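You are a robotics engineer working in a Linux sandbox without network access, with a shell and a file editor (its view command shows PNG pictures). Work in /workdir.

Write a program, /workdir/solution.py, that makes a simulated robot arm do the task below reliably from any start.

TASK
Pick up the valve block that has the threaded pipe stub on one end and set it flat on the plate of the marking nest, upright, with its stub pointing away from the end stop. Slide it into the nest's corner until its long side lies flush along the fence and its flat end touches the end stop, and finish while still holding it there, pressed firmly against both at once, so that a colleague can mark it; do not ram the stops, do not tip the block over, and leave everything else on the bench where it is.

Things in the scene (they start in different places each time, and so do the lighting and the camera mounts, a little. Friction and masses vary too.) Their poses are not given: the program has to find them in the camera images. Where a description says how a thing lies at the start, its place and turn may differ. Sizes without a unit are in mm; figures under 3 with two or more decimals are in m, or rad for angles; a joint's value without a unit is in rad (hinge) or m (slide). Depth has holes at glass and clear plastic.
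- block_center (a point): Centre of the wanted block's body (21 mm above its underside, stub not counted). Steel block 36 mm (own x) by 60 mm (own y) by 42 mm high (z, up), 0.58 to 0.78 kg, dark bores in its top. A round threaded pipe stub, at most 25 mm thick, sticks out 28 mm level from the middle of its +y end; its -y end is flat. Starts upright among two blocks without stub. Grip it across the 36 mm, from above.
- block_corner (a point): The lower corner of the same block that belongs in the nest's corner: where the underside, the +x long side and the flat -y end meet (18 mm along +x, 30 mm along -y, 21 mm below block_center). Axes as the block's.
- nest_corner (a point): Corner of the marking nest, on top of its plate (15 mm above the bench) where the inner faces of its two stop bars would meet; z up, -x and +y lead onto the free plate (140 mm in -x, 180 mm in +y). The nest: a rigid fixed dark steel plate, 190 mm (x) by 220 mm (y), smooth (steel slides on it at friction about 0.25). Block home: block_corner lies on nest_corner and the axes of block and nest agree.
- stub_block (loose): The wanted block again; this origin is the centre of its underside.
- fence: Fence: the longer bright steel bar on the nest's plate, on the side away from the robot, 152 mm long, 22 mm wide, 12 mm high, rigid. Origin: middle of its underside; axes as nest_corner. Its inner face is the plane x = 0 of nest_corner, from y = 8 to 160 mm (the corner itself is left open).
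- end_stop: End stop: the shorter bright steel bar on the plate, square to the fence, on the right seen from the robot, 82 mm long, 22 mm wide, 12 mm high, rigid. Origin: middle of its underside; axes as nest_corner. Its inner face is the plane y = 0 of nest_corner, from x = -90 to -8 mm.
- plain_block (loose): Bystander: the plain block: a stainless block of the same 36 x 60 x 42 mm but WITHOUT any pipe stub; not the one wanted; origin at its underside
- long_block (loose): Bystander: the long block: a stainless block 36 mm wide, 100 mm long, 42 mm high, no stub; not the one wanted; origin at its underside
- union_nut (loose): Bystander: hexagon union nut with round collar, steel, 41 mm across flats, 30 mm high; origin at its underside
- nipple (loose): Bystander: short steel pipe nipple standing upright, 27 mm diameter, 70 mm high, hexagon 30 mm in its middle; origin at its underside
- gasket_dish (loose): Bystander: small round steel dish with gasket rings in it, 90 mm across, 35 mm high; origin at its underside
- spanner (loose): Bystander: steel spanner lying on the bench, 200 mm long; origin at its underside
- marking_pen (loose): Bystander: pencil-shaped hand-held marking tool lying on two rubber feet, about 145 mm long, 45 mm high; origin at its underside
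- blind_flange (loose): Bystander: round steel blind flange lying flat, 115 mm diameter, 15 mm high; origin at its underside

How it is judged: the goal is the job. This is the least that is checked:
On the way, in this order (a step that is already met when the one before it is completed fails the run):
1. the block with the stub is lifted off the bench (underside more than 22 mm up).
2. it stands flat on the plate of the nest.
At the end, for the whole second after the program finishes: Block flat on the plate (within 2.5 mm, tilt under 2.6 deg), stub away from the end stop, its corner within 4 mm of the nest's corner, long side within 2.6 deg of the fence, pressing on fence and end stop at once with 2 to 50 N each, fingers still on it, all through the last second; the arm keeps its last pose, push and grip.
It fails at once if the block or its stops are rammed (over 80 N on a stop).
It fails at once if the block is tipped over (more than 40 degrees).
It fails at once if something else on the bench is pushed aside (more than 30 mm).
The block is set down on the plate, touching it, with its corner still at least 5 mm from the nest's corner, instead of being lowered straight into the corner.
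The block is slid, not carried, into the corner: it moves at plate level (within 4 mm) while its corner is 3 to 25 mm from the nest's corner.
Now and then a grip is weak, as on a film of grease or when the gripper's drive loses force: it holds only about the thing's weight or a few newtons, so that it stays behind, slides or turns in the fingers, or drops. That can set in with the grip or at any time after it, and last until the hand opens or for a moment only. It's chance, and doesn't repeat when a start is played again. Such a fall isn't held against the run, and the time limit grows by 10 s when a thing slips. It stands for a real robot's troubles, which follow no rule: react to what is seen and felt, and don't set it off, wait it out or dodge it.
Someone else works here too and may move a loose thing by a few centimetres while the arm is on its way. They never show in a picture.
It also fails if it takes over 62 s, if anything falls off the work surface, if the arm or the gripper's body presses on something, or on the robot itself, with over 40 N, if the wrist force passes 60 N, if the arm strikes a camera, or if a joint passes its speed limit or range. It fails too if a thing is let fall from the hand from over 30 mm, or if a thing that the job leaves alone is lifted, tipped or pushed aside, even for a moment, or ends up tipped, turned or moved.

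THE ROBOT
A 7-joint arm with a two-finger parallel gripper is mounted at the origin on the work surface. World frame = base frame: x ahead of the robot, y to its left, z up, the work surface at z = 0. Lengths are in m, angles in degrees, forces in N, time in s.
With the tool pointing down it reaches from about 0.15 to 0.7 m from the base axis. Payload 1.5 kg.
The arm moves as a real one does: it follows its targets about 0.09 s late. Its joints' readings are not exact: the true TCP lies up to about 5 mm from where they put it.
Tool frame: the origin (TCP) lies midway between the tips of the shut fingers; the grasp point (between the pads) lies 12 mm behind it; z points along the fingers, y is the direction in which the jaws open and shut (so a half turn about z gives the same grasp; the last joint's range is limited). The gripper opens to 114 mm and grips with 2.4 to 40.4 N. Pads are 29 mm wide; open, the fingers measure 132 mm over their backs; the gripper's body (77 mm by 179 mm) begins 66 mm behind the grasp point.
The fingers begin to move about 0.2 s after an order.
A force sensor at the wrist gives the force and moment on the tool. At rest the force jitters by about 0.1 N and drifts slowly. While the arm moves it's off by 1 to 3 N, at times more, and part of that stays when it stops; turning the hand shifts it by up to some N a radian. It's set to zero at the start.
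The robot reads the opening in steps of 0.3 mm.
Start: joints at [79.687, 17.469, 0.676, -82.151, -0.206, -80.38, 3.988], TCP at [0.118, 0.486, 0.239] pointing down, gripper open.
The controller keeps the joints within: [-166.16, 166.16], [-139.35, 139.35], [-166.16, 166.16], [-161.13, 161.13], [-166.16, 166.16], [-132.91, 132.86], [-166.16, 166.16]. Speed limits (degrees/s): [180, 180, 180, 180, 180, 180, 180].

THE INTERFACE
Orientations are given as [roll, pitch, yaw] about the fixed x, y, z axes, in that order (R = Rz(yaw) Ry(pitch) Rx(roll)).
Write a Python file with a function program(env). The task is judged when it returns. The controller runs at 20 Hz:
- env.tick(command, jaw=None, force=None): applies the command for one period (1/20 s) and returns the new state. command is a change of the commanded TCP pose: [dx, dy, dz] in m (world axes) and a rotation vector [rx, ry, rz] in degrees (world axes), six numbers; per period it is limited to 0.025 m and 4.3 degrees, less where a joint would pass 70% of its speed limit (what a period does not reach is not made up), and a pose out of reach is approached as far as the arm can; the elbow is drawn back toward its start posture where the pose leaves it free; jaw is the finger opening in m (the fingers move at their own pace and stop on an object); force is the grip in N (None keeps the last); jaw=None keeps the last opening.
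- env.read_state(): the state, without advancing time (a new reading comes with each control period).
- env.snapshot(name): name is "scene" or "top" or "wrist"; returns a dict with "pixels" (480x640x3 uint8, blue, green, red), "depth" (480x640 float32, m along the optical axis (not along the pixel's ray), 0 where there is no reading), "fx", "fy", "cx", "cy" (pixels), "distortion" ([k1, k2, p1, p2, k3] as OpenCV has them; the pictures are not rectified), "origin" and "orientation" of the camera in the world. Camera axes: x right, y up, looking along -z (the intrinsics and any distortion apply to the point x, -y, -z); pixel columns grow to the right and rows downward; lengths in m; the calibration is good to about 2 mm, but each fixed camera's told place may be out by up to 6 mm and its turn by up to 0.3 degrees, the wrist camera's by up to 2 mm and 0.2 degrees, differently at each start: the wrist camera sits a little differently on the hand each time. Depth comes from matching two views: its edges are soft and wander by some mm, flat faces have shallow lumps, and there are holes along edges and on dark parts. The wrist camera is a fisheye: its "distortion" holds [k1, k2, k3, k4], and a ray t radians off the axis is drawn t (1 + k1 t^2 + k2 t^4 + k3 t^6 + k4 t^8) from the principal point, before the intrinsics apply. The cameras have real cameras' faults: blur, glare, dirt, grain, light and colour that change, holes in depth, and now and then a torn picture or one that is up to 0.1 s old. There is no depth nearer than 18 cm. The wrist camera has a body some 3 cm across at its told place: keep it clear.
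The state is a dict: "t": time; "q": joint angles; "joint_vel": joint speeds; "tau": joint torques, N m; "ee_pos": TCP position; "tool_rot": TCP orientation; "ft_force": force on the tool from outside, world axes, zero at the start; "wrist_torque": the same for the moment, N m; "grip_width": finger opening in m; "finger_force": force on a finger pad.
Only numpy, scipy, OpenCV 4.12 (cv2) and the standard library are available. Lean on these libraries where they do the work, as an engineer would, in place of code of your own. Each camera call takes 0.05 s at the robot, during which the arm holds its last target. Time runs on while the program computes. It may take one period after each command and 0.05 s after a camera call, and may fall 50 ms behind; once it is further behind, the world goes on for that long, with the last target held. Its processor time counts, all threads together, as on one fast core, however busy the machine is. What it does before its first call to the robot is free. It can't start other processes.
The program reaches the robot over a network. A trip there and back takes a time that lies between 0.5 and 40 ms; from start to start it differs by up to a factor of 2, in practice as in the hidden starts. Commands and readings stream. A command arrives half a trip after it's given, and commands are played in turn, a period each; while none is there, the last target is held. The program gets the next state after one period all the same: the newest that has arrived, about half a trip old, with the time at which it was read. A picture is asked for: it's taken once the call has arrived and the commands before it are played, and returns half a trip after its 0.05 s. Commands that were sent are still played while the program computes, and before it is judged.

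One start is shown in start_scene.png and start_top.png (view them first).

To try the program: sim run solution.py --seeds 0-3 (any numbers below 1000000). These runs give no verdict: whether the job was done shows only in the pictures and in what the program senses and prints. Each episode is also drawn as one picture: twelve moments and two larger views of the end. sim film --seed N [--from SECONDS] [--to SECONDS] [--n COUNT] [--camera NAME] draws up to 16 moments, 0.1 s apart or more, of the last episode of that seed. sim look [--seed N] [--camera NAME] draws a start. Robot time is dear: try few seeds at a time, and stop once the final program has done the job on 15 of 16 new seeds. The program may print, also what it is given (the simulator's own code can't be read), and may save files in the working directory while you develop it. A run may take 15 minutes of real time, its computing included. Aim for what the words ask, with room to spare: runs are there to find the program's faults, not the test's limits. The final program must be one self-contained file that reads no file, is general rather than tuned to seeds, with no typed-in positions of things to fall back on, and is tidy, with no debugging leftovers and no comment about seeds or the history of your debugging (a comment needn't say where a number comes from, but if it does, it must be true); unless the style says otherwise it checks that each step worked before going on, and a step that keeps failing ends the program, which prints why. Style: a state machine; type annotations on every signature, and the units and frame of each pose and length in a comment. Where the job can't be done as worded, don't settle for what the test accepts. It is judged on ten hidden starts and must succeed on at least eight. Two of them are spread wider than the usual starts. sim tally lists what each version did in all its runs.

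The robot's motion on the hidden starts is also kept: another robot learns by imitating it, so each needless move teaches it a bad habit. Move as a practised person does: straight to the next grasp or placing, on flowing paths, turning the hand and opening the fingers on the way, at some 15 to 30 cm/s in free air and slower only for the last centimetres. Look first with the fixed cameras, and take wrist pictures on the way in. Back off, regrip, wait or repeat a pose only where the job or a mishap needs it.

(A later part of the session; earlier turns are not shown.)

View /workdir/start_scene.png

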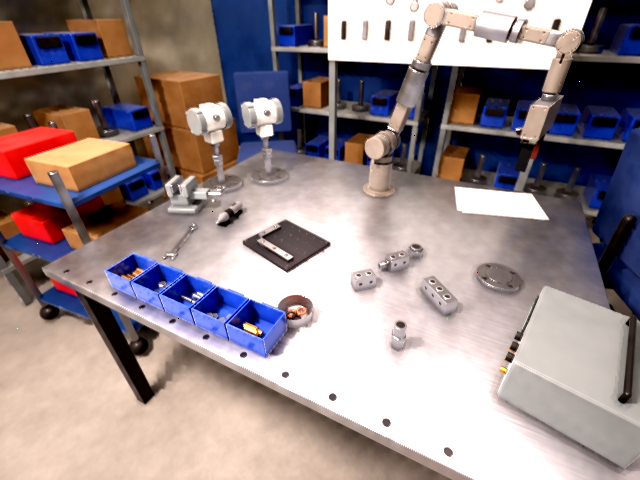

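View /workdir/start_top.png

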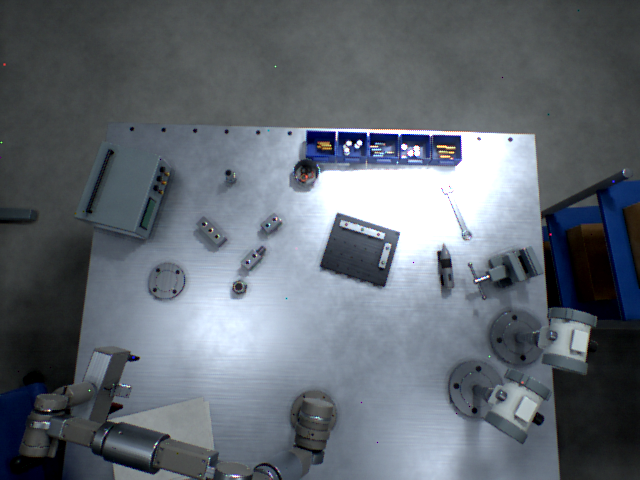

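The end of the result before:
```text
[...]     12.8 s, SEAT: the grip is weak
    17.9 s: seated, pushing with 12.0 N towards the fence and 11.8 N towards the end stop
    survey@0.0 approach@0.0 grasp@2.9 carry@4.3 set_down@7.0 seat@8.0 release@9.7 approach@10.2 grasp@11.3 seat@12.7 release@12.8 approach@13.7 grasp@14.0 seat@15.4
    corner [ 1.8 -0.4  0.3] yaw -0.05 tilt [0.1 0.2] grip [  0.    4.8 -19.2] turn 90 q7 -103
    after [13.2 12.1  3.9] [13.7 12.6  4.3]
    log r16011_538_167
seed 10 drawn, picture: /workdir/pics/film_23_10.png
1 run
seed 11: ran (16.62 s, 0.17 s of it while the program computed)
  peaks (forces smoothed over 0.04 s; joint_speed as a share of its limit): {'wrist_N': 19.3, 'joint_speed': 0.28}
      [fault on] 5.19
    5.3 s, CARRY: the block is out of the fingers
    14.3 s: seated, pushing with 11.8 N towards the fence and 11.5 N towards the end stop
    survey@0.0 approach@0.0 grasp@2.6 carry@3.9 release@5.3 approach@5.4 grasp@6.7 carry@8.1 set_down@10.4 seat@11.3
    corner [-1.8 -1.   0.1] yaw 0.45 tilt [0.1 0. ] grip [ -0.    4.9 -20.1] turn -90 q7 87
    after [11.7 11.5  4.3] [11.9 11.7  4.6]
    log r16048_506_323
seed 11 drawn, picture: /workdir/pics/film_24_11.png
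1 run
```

```bash
cd /workdir; python3 dev/show.py 16011 8 18 2;  cp pics/a.png pics/b.png; python3 dev/show.py 15926 4.3 7.5 1; cp pics/a.png pics/c.png; python3 dev/show.py 16048 5 8.3 2
```

View /workdir/pics/b.png

View /workdir/pics/a.png

```text
8.01 seat   v  0 [-35.9  53.4  36.9] [76.1 -0.1 -0.1] F [-1.0  0.2  2.1] off [ 2.0 -0.7  3.0] 36.0 40
8.11 seat   v  0 [-35.6  53.5  36.8] [76.7 -0.2 -0.1] F [-1.6  0.4  8.1] off [ 2.0 -0.7  3.0] 36.0 40
8.21 seat   v  3 [-34.7  53.2  35.8] [76.7 -0.1 -0.0] F [-2.2  0.3  4.2] off [ 2.0 -0.7  3.0] 36.0 2
8.31 seat   v  2 [-33.4  52.4  35.0] [76.5  0.1  0.1] F [-2.3  1.3  5.2] off [ 2.0 -0.7  3.0] 36.0 2
8.41 seat   v  4 [-29.9  50.0  34.9] [76.2  0.1 -0.0] F [-1.9  1.4  4.3] off [ 2.0 -0.7  3.0] 36.0 2
8.51 seat   v  3 [-27.5  47.7  34.7] [76.2  0.1 -0.0] F [-0.8  1.2  4.0] off [ 2.0 -0.7  3.0] 36.0 2
8.61 seat   v  3 [-25.2  45.2  34.4] [76.3  0.0 -0.0] F [-1.7  1.5  5.0] off [ 2.0 -0.7  3.0] 36.0 2
8.71 seat   v  3 [-23.0  42.7  34.3] [76.3  0.0 -0.0] F [-1.5  1.8  4.0] off [ 2.0 -0.7  3.0] 36.0 2
8.81 seat   v  3 [-20.8  40.2  34.3] [76.3 -0.0  0.0] F [-1.4  1.4  3.4] off [ 2.0 -0.7  3.0] 36.0 2
8.91 seat   v  3 [-18.7  37.8  34.2] [76.3 -0.0  0.0] F [-2.2  1.7  3.7] off [ 2.0 -0.7  3.0] 36.0 2
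9.01 seat   v  3 [-16.6  35.5  34.1] [76.3 -0.0  0.0] F [-1.7  1.9  4.4] off [ 2.0 -0.7  3.0] 36.0 2
9.18 seat   v  2 [-16.5  33.3  32.7] [76.2  0.2  0.4] F [-4.1  2.5  3.3] off [ 2.0 -0.7  3.0] 36.0 2
9.28 seat   v  0 [-16.2  32.9  32.7] [76.2  0.3  0.4] F [-5.4  2.9  3.3] off [ 2.0 -0.7  3.0] 36.7 2
9.38 seat   v  3 [-14.0  31.3  32.7] [76.2  0.2  0.2] F [-5.0  3.3  2.8] off [ 2.0 -0.7  3.0] 40.8 2
9.47 seat   v  3 [-11.9  30.1  32.0] [76.2  0.2  0.1] F [-4.7  2.8  1.8] off [ 2.0 -0.7  3.0] 45.3 2
9.69 seat   v  0 [-10.1  28.4  31.4] [76.2  0.2  0.1] F [-4.9  3.6  1.9] off [ 2.0 -0.7  3.0] 48.7 2
9.79 releas v  3 [-16.4  28.4  31.3] [76.2  0.6  1.0] F [-13.4   6.6   8.7] off [ 2.0 -0.7  3.0] 36.0 40
9.89 releas v  0 [-16.4  28.4  31.3] [76.2  0.5  1.1] F [-12.3   4.5   4.9] off [ 2.0 -0.7  3.0] 36.0 40
9.99 releas v  4 [-13.5  28.4  31.4] [76.2  0.4  0.7] F [-4.3  1.4 -2.5] off [ 2.0 -0.7  3.0] 42.2 2
10.09 releas v 13 [-9.5 28.1 39.5] [76.7  0.1  0.2] F [-0.7 -1.2 -1.0] off [ 2.0 -0.7  3.0] 52.8 0
10.19 releas v 18 [-7.9 27.9 56.4] [76.6  0.0 -0.0] F [-0.2 -0.2  0.0] off [ 2.0 -0.7  3.0] 63.8 0
10.29 approa v 18 [-8.2 28.0 74.6] [76.6  0.0  0.0] F [-0.3 -0.2  0.8] off [ 2.0 -0.7  3.0] 69.3 0
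10.39 approa v 18 [-8.1 28.1 92.6] [76.5 -0.1 -0.1] F [ 2.2  0.1 -0.3] off [ 2.1 -0.7  2.9] 70.0 0
10.49 approa v 18 [-12.8  29.6 108.9] [76.2 -0.1 -0.1] F [ 1.6 -0.8 -0.0] off [ 2.2 -0.7  2.8] 70.0 0
10.59 approa v 16 [-18.9  36.1 122.3] [76.0 -0.3 -0.4] F [-0.1 -0.5 -0.0] off [ 2.2 -0.8  2.7] 70.0 0
10.69 approa v 16 [-27.0  48.0 128.9] [76.4 -0.2 -0.3] F [-0.6 -0.8 -0.3] off [ 2.3 -1.0  2.7] 70.0 0
10.86 approa v  2 [-33.6  55.4 130.4] [76.5 -0.1 -0.2] F [-0.2 -0.4 -0.6] off [ 2.4 -1.0  2.7] 70.0 0
10.96 approa v  1 [-35.4  55.5 130.1] [76.4 -0.0 -0.0] F [ 0.1  0.6 -0.9] off [ 2.5 -0.9  2.6] 70.0 0
11.06 approa v  5 [-34.1  52.5 131.6] [76.3 -0.1  0.0] F [-1.5  0.4 -0.3] off [ 2.6 -0.8  2.6] 70.0 0
11.16 approa v 10 [-27.3  44.8 132.2] [76.2 -0.2 -0.1] F [-0.1 -0.1  0.5] off [ 2.6 -0.8  2.6] 70.0 0
11.32 grasp  v  6 [-22.3  34.2 131.2] [75.7 -0.2  0.1] F [-0.7 -1.7  0.7] off [ 2.6 -0.8  2.6] 70.0 0
11.43 grasp  v  7 [-17.7  33.2 130.0] [75.8 -0.2 -0.3] F [ 0.3  0.0 -0.0] off [ 2.5 -0.9  2.6] 70.0 0
11.53 grasp  v  4 [-19.1  34.2 127.9] [76.0  0.0  0.1] F [-2.0  0.6  0.3] off [ 2.4 -1.0  2.6] 70.0 0
11.62 grasp  v  9 [-14.4  33.4 121.5] [76.1 -0.3 -0.6] F [ 1.3 -0.6  1.2] off [ 2.4 -1.2  2.6] 70.0 0
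11.72 grasp  v 15 [-18.0  34.7 108.0] [76.1 -0.0 -0.0] F [-1.5 -0.2  0.9] off [ 2.5 -1.4  2.7] 70.0 0
11.82 grasp  v 17 [-17.4  34.8  91.4] [76.2 -0.0 -0.1] F [-0.2  0.6 -0.0] off [ 2.5 -1.5  2.7] 70.0 0
11.93 grasp  v 18 [-17.6  35.0  73.9] [76.2  0.0 -0.0] F [ 0.5 -0.8 -0.6] off [ 2.5 -1.6  2.6] 70.0 0
12.03 grasp  v 15 [-17.8  35.2  58.1] [76.2  0.0  0.0] F [ 0.9 -0.1 -0.5] off [ 2.5 -1.7  2.6] 70.0 0
12.12 grasp  v 10 [-18.0  35.2  46.4] [76.2  0.0  0.0] F [ 0.4 -0.1 -0.6] off [ 2.6 -1.7  2.6] 70.0 0
12.22 grasp  v  5 [-18.1  35.1  39.9] [76.2  0.0  0.0] F [ 0.6 -0.6 -0.0] off [ 2.6 -1.7  2.6] 70.0 0
12.32 grasp  v  1 [-18.1  34.9  37.9] [76.2 -0.0 -0.0] F [ 0.1 -0.0 -0.0] off [ 2.6 -1.7  2.7] 63.8 0
12.43 grasp  v  0 [-18.0  34.7  37.8] [76.2 -0.1 -0.0] F [ 0.1 -0.2  0.4] off [ 2.6 -1.7  2.7] 53.2 0
12.53 grasp  v  0 [-18.0  35.0  37.6] [76.2 -0.1 -0.0] F [-0.0 -0.2  0.1] off [ 2.6 -1.7  2.7] 41.8 0
12.62 grasp  v  0 [-16.5  34.9  37.6] [76.3 -0.2 -0.2] F [ 0.3 -0.4  0.9] off [ 2.6 -1.7  2.7] 36.0 40
12.78 seat   v  0 [-16.6  35.0  37.6] [76.3 -0.2 -0.2] F [ 0.8 -0.2  0.6] off [ 2.6 -1.7  2.7] 36.0 40
12.88 releas v  1 [-17.0  35.2  37.3] [76.4 -0.1 -0.1] F [ 2.1 -0.3  1.6] off [ 2.6 -1.7  2.7] 36.0 14
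12.98 releas v  0 [-17.8  35.6  36.8] [76.5  0.0  0.1] F [ 0.9 -0.3  0.6] off [ 2.6 -1.7  2.7] 36.0 14
13.08 releas v  1 [-17.6  35.8  36.4] [76.3  0.0  0.0] F [0.1 0.2 0.1] off [ 2.6 -1.7  2.7] 37.7 0
13.18 releas v  0 [-17.7  36.0  36.0] [76.3 -0.0  0.0] F [-0.0  0.2  0.1] off [ 2.6 -1.7  2.7] 47.3 0
13.28 releas v  0 [-17.5  36.2  35.9] [76.4 -0.0 -0.0] F [0.2 0.1 0.1] off [ 2.6 -1.7  2.7] 58.3 0
13.38 releas v  0 [-17.6  36.4  35.9] [76.4 -0.0  0.0] F [-0.0 -0.0  0.1] off [ 2.6 -1.7  2.7] 67.9 0
13.48 releas v  6 [-19.8  37.4  39.0] [76.4  0.2  0.3] F [ 0.3 -0.3 -1.0] off [ 2.6 -1.7  2.7] 69.6 0
13.58 releas v 13 [-20.7  37.9  49.7] [76.5  0.2  0.5] F [ 0.9 -0.9 -0.7] off [ 2.6 -1.7  2.7] 70.0 0
13.68 releas v 18 [-17.3  37.4  66.2] [76.5 -0.1 -0.1] F [-0.7 -0.3 -0.2] off [ 2.6 -1.7  2.7] 70.0 0
13.78 approa v 18 [-16.8  38.0  84.2] [76.6 -0.1 -0.1] F [-0.3 -1.0 -0.5] off [ 2.6 -1.7  2.7] 70.0 0
13.88 approa v 17 [-17.3  38.9 101.5] [76.7  0.1  0.1] F [-0.2  0.1 -0.9] off [ 2.7 -1.5  2.8] 70.0 0
14.04 grasp  v  5 [-15.2  39.3 116.8] [76.7 -0.0 -0.1] F [-0.6 -0.2 -1.6] off [ 2.8 -1.4  2.8] 70.0 0
14.14 grasp  v  7 [-16.4  39.4 124.0] [76.7  0.1  0.0] F [0.4 0.2 0.5] off [ 2.9 -1.1  2.9] 70.0 0
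14.24 grasp  v  2 [-17.7  37.7 126.7] [76.5  0.0  0.0] F [ 0.4 -0.1  0.3] off [ 3.0 -0.9  2.9] 70.0 0
14.34 grasp  v  6 [-17.1  36.2 122.4] [76.3 -0.2 -0.4] F [0.5 0.6 0.4] off [ 3.1 -0.8  2.9] 70.0 0
14.44 grasp  v 13 [-17.9  35.1 111.9] [76.1 -0.2 -0.4] F [-0.2  0.2  0.4] off [ 3.0 -0.9  2.9] 70.0 0
14.54 grasp  v 17 [-18.9  34.8  95.4] [76.1 -0.2 -0.3] F [-1.2 -0.2  0.1] off [ 3.1 -0.9  3.0] 70.0 0
14.64 grasp  v 18 [-19.0  34.6  77.8] [76.1 -0.1 -0.3] F [ 0.4  0.6 -1.1] off [ 3.1 -1.0  3.0] 70.0 0
14.74 grasp  v 15 [-19.2  34.6  62.0] [76.0 -0.1 -0.2] F [-0.4  0.1 -0.2] off [ 3.0 -1.0  3.1] 70.0 0
14.84 grasp  v 11 [-19.4  34.4  49.7] [76.0 -0.0 -0.2] F [-0.1  0.9 -1.1] off [ 3.0 -1.0  3.2] 70.0 0
14.94 grasp  v  6 [-19.9  34.1  42.0] [75.9 -0.0 -0.1] F [-0.0  0.3 -0.6] off [ 2.9 -1.0  3.2] 70.0 0
15.04 grasp  v  2 [-20.1  33.9  39.0] [75.9 -0.0 -0.0] F [ 0.3  0.1 -0.3] off [ 2.9 -1.0  3.2] 63.8 0
15.14 grasp  v  1 [-19.9  34.5  38.4] [76.0 -0.0 -0.0] F [ 0.4 -0.3 -0.1] off [ 2.9 -1.0  3.2] 53.2 0
15.24 grasp  v  1 [-19.7  35.1  38.1] [76.1 -0.0 -0.0] F [-0.2  0.1 -0.1] off [ 2.9 -1.0  3.2] 41.8 0
15.34 grasp  v  0 [-17.9  35.0  38.0] [76.2 -0.2 -0.3] F [ 0.3 -0.4  0.8] off [ 2.9 -1.0  3.2] 36.0 40
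15.51 seat   v  0 [-18.1  35.0  38.0] [76.1 -0.2 -0.3] F [ 1.4 -0.3  0.8] off [ 2.9 -1.0  3.2] 36.0 40
15.61 seat   v  0 [-18.2  35.0  38.0] [76.1 -0.2 -0.1] F [ 1.4 -0.6  4.3] off [ 2.9 -1.0  3.2] 36.0 40
15.71 seat   v  0 [-18.1  35.1  38.1] [76.1 -0.0  0.2] F [-0.9 -0.2  6.5] off [ 2.9 -1.0  3.2] 36.0 40
15.81 seat   v  0 [-17.9  35.0  38.2] [76.1  0.3  0.6] F [-1.1  0.8  6.7] off [ 2.9 -1.0  3.2] 36.0 40
15.91 seat   v  2 [-16.9  34.6  38.2] [76.0  0.5  0.6] F [-2.3  2.7  7.5] off [ 2.9 -1.0  3.2] 36.0 40
16.01 seat   v  1 [-16.1  34.5  38.3] [76.1  0.6  0.6] F [-4.3  4.2  8.6] off [ 2.9 -1.0  3.2] 36.0 40
16.11 seat   v  0 [-16.1  34.5  38.3] [76.1  0.7  0.7] F [-6.3  5.8  9.6] off [ 2.9 -1.0  3.2] 36.0 40
16.21 seat   v  0 [-16.1  34.5  38.4] [76.1  0.7  0.7] F [-8.0  7.3 10.2] off [ 2.9 -1.0  3.2] 36.0 40
16.31 seat   v  0 [-16.0  34.5  38.3] [76.2  0.7  0.7] F [-10.2   8.6  11.3] off [ 2.9 -1.0  3.2] 36.0 40
16.41 seat   v  0 [-16.0  34.5  38.3] [76.2  0.7  0.7] F [-12.7   9.8  13.2] off [ 2.9 -1.0  3.2] 36.0 40
16.51 seat   v  0 [-16.0  34.5  38.3] [76.2  0.6  0.6] F [-13.9  10.5  14.5] off [ 2.9 -1.0  3.2] 36.0 40
16.61 seat   v  0 [-16.1  34.5  38.2] [76.2  0.5  0.2] F [-13.0  11.0  12.6] off [ 2.9 -1.0  3.2] 36.0 40
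16.71 seat   v  0 [-16.2  34.5  38.1] [76.2  0.3 -0.0] F [-11.7  10.8  10.2] off [ 2.9 -1.0  3.2] 36.0 40
16.81 seat   v  0 [-16.2  34.5  38.1] [76.2  0.2 -0.1] F [-10.9  10.7   8.4] off [ 2.9 -1.0  3.2] 36.0 40
16.91 seat   v  0 [-16.2  34.5  38.1] [76.2  0.2 -0.1] F [-10.8  10.6   8.0] off [ 2.9 -1.0  3.2] 36.0 40
17.01 seat   v  0 [-16.2  34.5  38.1] [76.2  0.1 -0.1] F [-10.9  10.9   7.6] off [ 2.9 -1.0  3.2] 36.0 40
17.11 seat   v  0 [-16.2  34.5  38.1] [76.2  0.1 -0.0] F [-10.4  11.0   7.2] off [ 2.9 -1.0  3.2] 36.0 40
17.21 seat   v  0 [-16.2  34.5  38.1] [76.2  0.1 -0.0] F [-9.7 11.1  6.5] off [ 2.9 -1.0  3.2] 36.0 40
17.31 seat   v  0 [-16.2  34.4  38.1] [76.2  0.1 -0.0] F [-9.3 10.7  3.6] off [ 2.9 -1.0  3.2] 36.0 40
17.41 seat   v  0 [-16.2  34.4  38.2] [76.2  0.1  0.0] F [-8.7 10.6  0.0] off [ 2.9 -1.0  3.2] 36.0 40
17.51 seat   v  0 [-16.1  34.4  38.2] [76.2  0.1  0.1] F [-9.5 11.4  0.8] off [ 2.9 -1.0  3.2] 36.0 40
17.61 seat   v  0 [-16.1  34.4  38.2] [76.2  0.2  0.2] F [-11.2  11.9   2.7] off [ 2.9 -1.0  3.2] 36.0 40
17.71 seat   v  0 [-16.1  34.4  38.2] [76.2  0.2  0.2] F [-11.3  12.1   3.1] off [ 2.9 -1.0  3.2] 36.0 40
17.81 seat   v  0 [-16.1  34.4  38.2] [76.2  0.1  0.2] F [-11.6  11.9   3.1] off [ 2.9 -1.0  3.2] 36.0 40
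17.91 after  v  0 [-16.1  34.4  38.2] [76.2  0.1  0.2] F [-12.8  12.2   3.9] off [ 2.9 -1.0  3.2] 36.0 40
4.31 grasp  v  4 [121.2 361.7  20.0] [-12.4  -0.5   0.7] F [-0.4  3.7  1.2] off [ 2.5 -1.0  3.1] 36.4 0
4.36 grasp  v  1 [121.6 361.2  19.9] [-12.6  -0.4   0.6] F [-0.6  5.7  1.6] off [ 2.5 -1.0  3.1] 36.0 40
4.41 grasp  v  1 [122.0 361.0  19.9] [-12.6  -0.4   0.6] F [-0.2  4.2  2.1] off [ 2.5 -1.0  3.1] 36.0 40
4.52 carry  v  0 [122.2 361.4  19.9] [-12.2  -0.4   0.5] F [-0.3  3.4 -0.3] off [ 2.5 -1.0  3.1] 36.0 2
4.57 carry  v  1 [122.3 361.9  20.0] [-12.2  -0.4   0.4] F [ 0.3  3.5 -1.0] off [ 2.5 -1.1  3.0] 36.0 2
4.62 carry  v  2 [122.3 362.8  20.0] [-12.3  -0.3   0.4] F [ 0.5  3.9 -2.9] off [ 2.6 -1.1  2.9] 36.0 2
4.67 carry  v  3 [122.4 364.0  20.5] [-12.3  -0.2   0.4] F [ 0.3  4.9 -4.4] off [ 2.6 -1.1  2.9] 36.0 2
4.72 carry  v  4 [122.5 364.8  22.4] [-12.2  -0.2   0.3] F [-0.3  4.7 -1.6] off [ 2.6 -1.1  2.8] 36.0 2
4.77 carry  v  8 [122.1 365.0  26.5] [-12.2  -0.2   0.3] F [ 0.3  4.9 -1.1] off [ 2.6 -1.1  2.8] 36.0 2
4.82 carry  v 10 [121.7 365.2  31.8] [-12.2  -0.3   0.3] F [ 0.5  5.0 -1.0] off [ 2.7 -1.1  2.7] 36.0 2
4.87 carry  v 13 [121.6 365.3  38.1] [-12.2  -0.3   0.4] F [1.0 4.9 0.5] off [ 2.6 -1.1  2.7] 36.0 2
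4.92 carry  v 14 [121.9 365.5  45.2] [-12.2  -0.2   0.3] F [ 0.2  6.0 -0.0] off [ 2.6 -1.0  2.7] 29.8 0
4.97 releas v 15 [122.8 365.4  52.7] [-12.3  -0.2   0.1] F [-0.7  4.5  0.7] off [ 2.6 -1.0  2.7] 18.5 0
5.02 releas v 14 [123.1 365.3  59.8] [-12.3  -0.2   0.0] F [-0.4  3.9  0.4] off [ 2.6 -1.0  2.7] 7.9 0
5.07 releas v 11 [122.9 365.1  65.4] [-12.5  -0.2   0.0] F [-0.6  5.3 -0.3] off [ 2.6 -1.0  2.7] 2.7 0
5.12 releas v  9 [122.8 364.1  69.9] [-12.6  -0.2   0.0] F [-0.2  5.2 -0.0] off [ 2.6 -1.0  2.7] 1.0 0
5.17 approa v  8 [122.5 363.2  73.5] [-12.7  -0.2   0.1] F [ 0.1  4.1 -0.2] off [ 2.6 -1.0  2.7] 2.7 0
5.22 approa v  7 [122.2 362.5  77.1] [-12.7  -0.2   0.1] F [ 0.5  4.5 -0.5] off [ 2.6 -1.0  2.7] 6.9 0
5.27 approa v  9 [122.1 361.8  81.5] [-12.7  -0.2   0.2] F [-0.1  5.5 -1.1] off [ 2.6 -0.9  2.7] 12.0 0
5.32 approa v 11 [122.2 361.4  87.0] [-12.7  -0.3   0.1] F [-0.5  3.8 -0.0] off [ 2.6 -1.0  2.7] 17.5 0
5.37 approa v 13 [122.3 363.9  93.2] [-12.5  -0.2   0.1] F [-0.5  4.1 -0.6] off [ 2.6 -1.0  2.7] 23.3 0
5.42 approa v 13 [122.5 366.1  99.4] [-12.3  -0.1   0.1] F [-0.1  4.0 -0.8] off [ 2.6 -1.0  2.7] 28.8 0
5.47 approa v 12 [122.4 368.1 105.0] [-12.1  -0.1   0.0] F [ 0.2  4.4 -0.5] off [ 2.6 -1.0  2.7] 34.6 0
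5.52 approa v 10 [122.4 370.0 109.5] [-11.9  -0.0   0.0] F [ 0.2  5.0 -0.2] off [ 2.6 -1.0  2.7] 40.1 0
5.57 approa v  7 [122.5 369.3 112.7] [-11.9  -0.1   0.0] F [-0.2  4.8  0.5] off [ 2.6 -1.0  2.7] 45.6 0
5.62 approa v  4 [122.5 368.3 114.7] [-12.0  -0.1   0.0] F [0.1 4.1 0.3] off [ 2.6 -1.0  2.7] 51.4 0
5.67 approa v  2 [122.4 367.7 115.4] [-12.1  -0.2   0.0] F [-0.3  4.3 -0.3] off [ 2.6 -1.0  2.7] 56.9 0
5.72 approa v  1 [122.3 367.1 115.5] [-12.1  -0.2   0.1] F [-0.0  4.7 -0.4] off [ 2.6 -1.0  2.7] 62.8 0
5.83 approa v  1 [122.6 366.0 115.4] [-12.2  -0.2   0.1] F [ 0.4  4.8 -0.1] off [ 2.6 -1.0  2.7] 69.3 0
5.88 grasp  v  1 [122.8 365.6 115.4] [-12.3  -0.2   0.1] F [ 0.0  4.7 -0.1] off [ 2.6 -1.0  2.7] 69.6 0
5.93 grasp  v  1 [122.9 365.3 115.4] [-12.3  -0.2   0.1] F [0.1 4.5 0.2] off [ 2.7 -1.0  2.7] 70.0 0
5.98 grasp  v  1 [123.0 365.1 115.3] [-12.4  -0.2   0.1] F [ 0.4  3.9 -0.2] off [ 2.8 -1.1  2.7] 70.0 0
6.03 grasp  v  2 [123.1 365.9 115.2] [-12.4  -0.2   0.1] F [0.1 4.2 0.1] off [ 2.9 -1.1  2.8] 70.0 0
6.08 grasp  v  3 [123.6 367.1 115.0] [-12.5  -0.1   0.0] F [-0.3  4.4  0.0] off [ 2.9 -1.1  2.8] 70.0 0
6.13 grasp  v  4 [124.7 368.0 113.9] [-12.5  -0.1  -0.2] F [-0.2  4.1  1.1] off [ 3.0 -1.2  2.8] 70.0 0
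6.18 grasp  v  9 [126.7 369.3 110.0] [-12.5   0.1  -0.5] F [0.3 5.3 1.3] off [ 3.0 -1.2  2.8] 70.0 0
6.23 grasp  v 13 [127.9 370.3 103.8] [-12.4   0.1  -0.6] F [0.7 5.4 1.3] off [ 3.1 -1.2  2.9] 70.0 0
6.28 grasp  v 16 [126.4 371.0  96.1] [-12.4   0.0  -0.4] F [-0.1  4.4 -0.0] off [ 3.2 -1.2  2.9] 70.0 0
6.33 grasp  v 17 [124.9 371.6  87.5] [-12.3  -0.1  -0.1] F [1.4 5.8 0.4] off [ 3.2 -1.2  3.0] 70.0 0
6.38 grasp  v 18 [124.1 372.1  78.7] [-12.2  -0.1   0.1] F [0.1 5.0 0.1] off [ 3.2 -1.1  3.0] 70.0 0
6.43 grasp  v 18 [124.5 372.4  69.8] [-12.2  -0.1   0.0] F [-0.2  4.3  0.3] off [ 3.2 -1.1  3.1] 70.0 0
6.48 grasp  v 18 [124.9 372.2  61.0] [-12.2  -0.1  -0.1] F [0.2 3.8 0.6] off [ 3.1 -1.0  3.1] 70.0 0
6.53 grasp  v 17 [125.2 372.2  52.7] [-12.2  -0.1  -0.1] F [-0.2  4.0 -0.7] off [ 3.1 -1.0  3.1] 70.0 0
6.58 grasp  v 15 [125.2 372.1  45.2] [-12.3  -0.1  -0.1] F [ 1.0  4.9 -0.4] off [ 3.1 -1.0  3.2] 70.0 0
6.63 grasp  v 13 [125.1 372.0  38.6] [-12.3  -0.1  -0.1] F [0.2 5.7 0.0] off [ 3.1 -0.9  3.2] 70.0 0
6.68 grasp  v 11 [124.9 371.8  33.1] [-12.3  -0.1  -0.0] F [ 0.3  4.9 -1.6] off [ 3.1 -0.9  3.2] 70.0 0
6.73 grasp  v  8 [124.7 371.5  28.8] [-12.3  -0.1   0.0] F [ 0.5  4.5 -0.4] off [ 3.1 -0.8  3.3] 70.0 0
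6.78 grasp  v  6 [124.7 371.0  26.0] [-12.3  -0.1   0.0] F [-0.1  5.0  0.3] off [ 3.1 -0.8  3.3] 70.0 0
6.83 grasp  v  4 [124.7 370.6  24.2] [-12.4  -0.1   0.0] F [-0.1  4.4 -0.3] off [ 3.0 -0.8  3.3] 68.3 0
6.88 grasp  v  2 [124.7 370.2  23.4] [-12.4  -0.1   0.0] F [-0.1  4.5 -0.1] off [ 3.0 -0.7  3.2] 63.8 0
6.93 grasp  v  1 [124.8 369.9  23.2] [-12.4  -0.1   0.0] F [0.4 4.8 0.2] off [ 3.0 -0.7  3.2] 58.7 0
6.98 grasp  v  1 [124.9 369.6  23.1] [-12.5  -0.1   0.0] F [0.3 4.6 0.1] off [ 3.0 -0.7  3.2] 53.2 0
7.03 grasp  v  0 [124.9 369.5  22.9] [-12.5  -0.1   0.0] F [0.4 5.0 0.1] off [ 3.0 -0.7  3.2] 47.7 0
7.08 grasp  v  3 [123.8 368.2  22.8] [-12.3  -0.3   0.2] F [ 0.7  3.2 -0.2] off [ 3.0 -0.7  3.2] 41.8 0
7.13 grasp  v  3 [123.1 366.9  22.7] [-12.7  -0.3   0.4] F [-0.9  4.4  1.5] off [ 3.0 -0.7  3.2] 36.4 1
7.18 grasp  v  2 [123.8 366.4  22.7] [-13.2  -0.2   0.3] F [-0.3  5.2  3.2] off [ 3.0 -0.7  3.2] 35.7 40
7.23 grasp  v  1 [124.0 366.3  22.6] [-12.9  -0.3   0.2] F [-0.5  4.2  2.5] off [ 3.0 -0.7  3.2] 35.7 40
7.28 grasp  v  0 [124.1 366.3  22.6] [-12.8  -0.3   0.2] F [-0.4  3.8  3.5] off [ 3.0 -0.7  3.2] 35.7 40
7.39 carry  v  0 [124.3 366.7  22.6] [-12.4  -0.3   0.2] F [-1.0  3.4  5.1] off [ 3.0 -0.7  3.2] 35.7 40
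7.44 carry  v  0 [124.4 366.7  22.6] [-12.4  -0.3   0.2] F [-1.1  3.2  5.6] off [ 3.0 -0.8  3.2] 35.7 40
7.49 carry  v  0 [124.4 366.8  22.6] [-12.3  -0.3   0.2] F [-1.0  3.4  6.4] off [ 3.0 -0.8  3.1] 36.0 40
5.09 carry  v 28 [-235.8  470.9   83.0] [-3.7 -0.3  0.0] F [-3.8  0.4 -6.0] off [ 3.0 -0.5  2.2] 36.0 40
5.19 carry  v 27 [-223.5  446.5   83.1] [-9.9 -0.2 -0.1] F [-1.4  2.5 -6.6] off [ 3.0 -0.5  2.3] 36.0 40
5.29 carry  v 27 [-211.4  422.1   84.1] [-16.1  -0.2  -0.1] F [-0.7  0.1 -3.7] off [ 3.2 -0.5  2.3] 36.0 2
5.39 releas v 28 [-199.0  397.3   85.9] [-22.3  -0.3  -0.2] F [-2.0  2.1  1.3] off [ 3.2 -0.5  2.4] 18.2 0
5.49 approa v 27 [-186.8  373.1   87.3] [-27.8  -0.6  -0.3] F [ 0.4  0.2 -1.4] off [ 3.2 -0.5  2.4] 2.7 0
5.59 approa v  3 [-183.2  365.6   90.4] [-29.4  -0.4  -0.3] F [-0.9 -0.8  0.0] off [ 3.4 -0.6  2.6] 2.7 0
5.69 approa v 11 [-190.0  369.5   95.7] [-28.4  -0.2   0.3] F [-1.3 -0.4 -1.8] off [ 3.6 -0.6  2.8] 12.0 0
5.79 approa v 16 [-193.8  379.2  105.1] [-26.2  -0.3   0.3] F [-1.4 -0.3 -0.4] off [ 3.5 -0.7  2.8] 23.3 0
5.89 approa v 17 [-198.2  393.7  112.9] [-23.2  -0.1  -0.0] F [-0.3  1.3  0.7] off [ 3.5 -0.7  2.8] 34.3 0
5.99 approa v 14 [-205.0  406.2  115.7] [-20.5  -0.1   0.0] F [-1.1  0.9 -0.4] off [ 3.5 -0.7  2.8] 45.6 0
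6.09 approa v  2 [-208.2  411.9  115.6] [-19.1  -0.1   0.2] F [-1.5  1.1  0.5] off [ 3.5 -0.7  2.7] 56.9 0
6.25 approa v  0 [-208.2  412.5  115.7] [-18.7  -0.2   0.2] F [-1.2  1.0 -0.2] off [ 3.5 -0.7  2.7] 69.3 0
6.35 approa v  1 [-207.3  411.7  115.6] [-18.8  -0.2   0.1] F [-1.3  0.7 -0.1] off [ 3.5 -0.6  2.7] 70.0 0
6.45 approa v  4 [-205.8  409.5  115.6] [-19.2  -0.2   0.3] F [-2.2  1.2 -0.8] off [ 3.5 -0.6  2.6] 70.0 0
6.55 approa v 11 [-199.3  403.6  118.0] [-20.3  -0.1   0.3] F [-2.0  1.6  0.1] off [ 3.4 -0.6  2.6] 70.0 0
6.72 approa v 12 [-182.5  391.7  117.8] [-22.5  -0.3  -0.2] F [ 0.4  0.6 -1.1] off [ 3.4 -0.6  2.6] 70.0 0
6.82 grasp  v  3 [-182.8  391.0  116.6] [-23.1  -0.2   0.3] F [-1.4  1.9 -0.4] off [ 3.4 -0.7  2.6] 70.0 0
6.92 grasp  v  3 [-180.1  392.9  115.0] [-23.0   0.0  -0.0] F [-0.6  1.1  0.7] off [ 3.3 -0.6  2.6] 70.0 0
7.02 grasp  v  6 [-179.0  393.7  111.1] [-22.6   0.0  -0.2] F [-1.8  0.8  0.9] off [ 3.4 -0.5  2.6] 70.0 0
7.12 grasp  v 12 [-179.7  393.5  100.4] [-22.4   0.0  -0.1] F [-1.7  1.2  0.3] off [ 3.5 -0.4  2.5] 70.0 0
7.22 grasp  v 16 [-180.6  393.1   85.1] [-22.4  -0.0   0.0] F [-1.2  0.9  0.1] off [ 3.5 -0.3  2.5] 70.0 0
7.32 grasp  v 18 [-180.7  393.1   67.8] [-22.4  -0.0   0.1] F [-2.0 -0.2 -0.2] off [ 3.5 -0.2  2.5] 70.0 0
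7.42 grasp  v 17 [-181.0  393.0   50.8] [-22.3  -0.0   0.1] F [-2.1  1.1 -0.7] off [ 3.5 -0.0  2.5] 70.0 0
7.52 grasp  v 13 [-181.2  392.9   36.9] [-22.3  -0.1   0.2] F [-2.8  1.2 -0.6] off [3.6 0.0 2.5] 70.0 0
7.62 grasp  v  8 [-181.2  392.6   27.8] [-22.3  -0.1   0.2] F [-1.9  1.3 -0.4] off [3.6 0.2 2.5] 70.0 0
7.72 grasp  v  3 [-181.3  392.3   23.8] [-22.3  -0.1   0.2] F [-1.5  1.4  0.0] off [3.6 0.3 2.5] 68.3 0
7.82 grasp  v  0 [-181.1  392.2   23.0] [-22.3  -0.1   0.1] F [-1.3  1.2  0.4] off [3.6 0.3 2.5] 58.7 0
7.92 grasp  v  1 [-181.2  392.1   22.5] [-22.3  -0.1   0.2] F [-1.6  1.1 -0.1] off [3.6 0.3 2.5] 47.7 0
8.02 grasp  v  4 [-182.0  390.0   22.2] [-22.1  -0.3   0.5] F [-1.2  0.5  0.9] off [3.6 0.3 2.5] 36.4 1
8.12 grasp  v  0 [-182.0  389.9   22.2] [-22.2  -0.3   0.5] F [-2.1 -0.1  4.7] off [3.6 0.3 2.5] 36.0 40
8.28 carry  v  0 [-182.0  389.9   22.2] [-22.2  -0.3   0.5] F [-3.0 -0.3  6.7] off [3.6 0.3 2.4] 36.0 40
```

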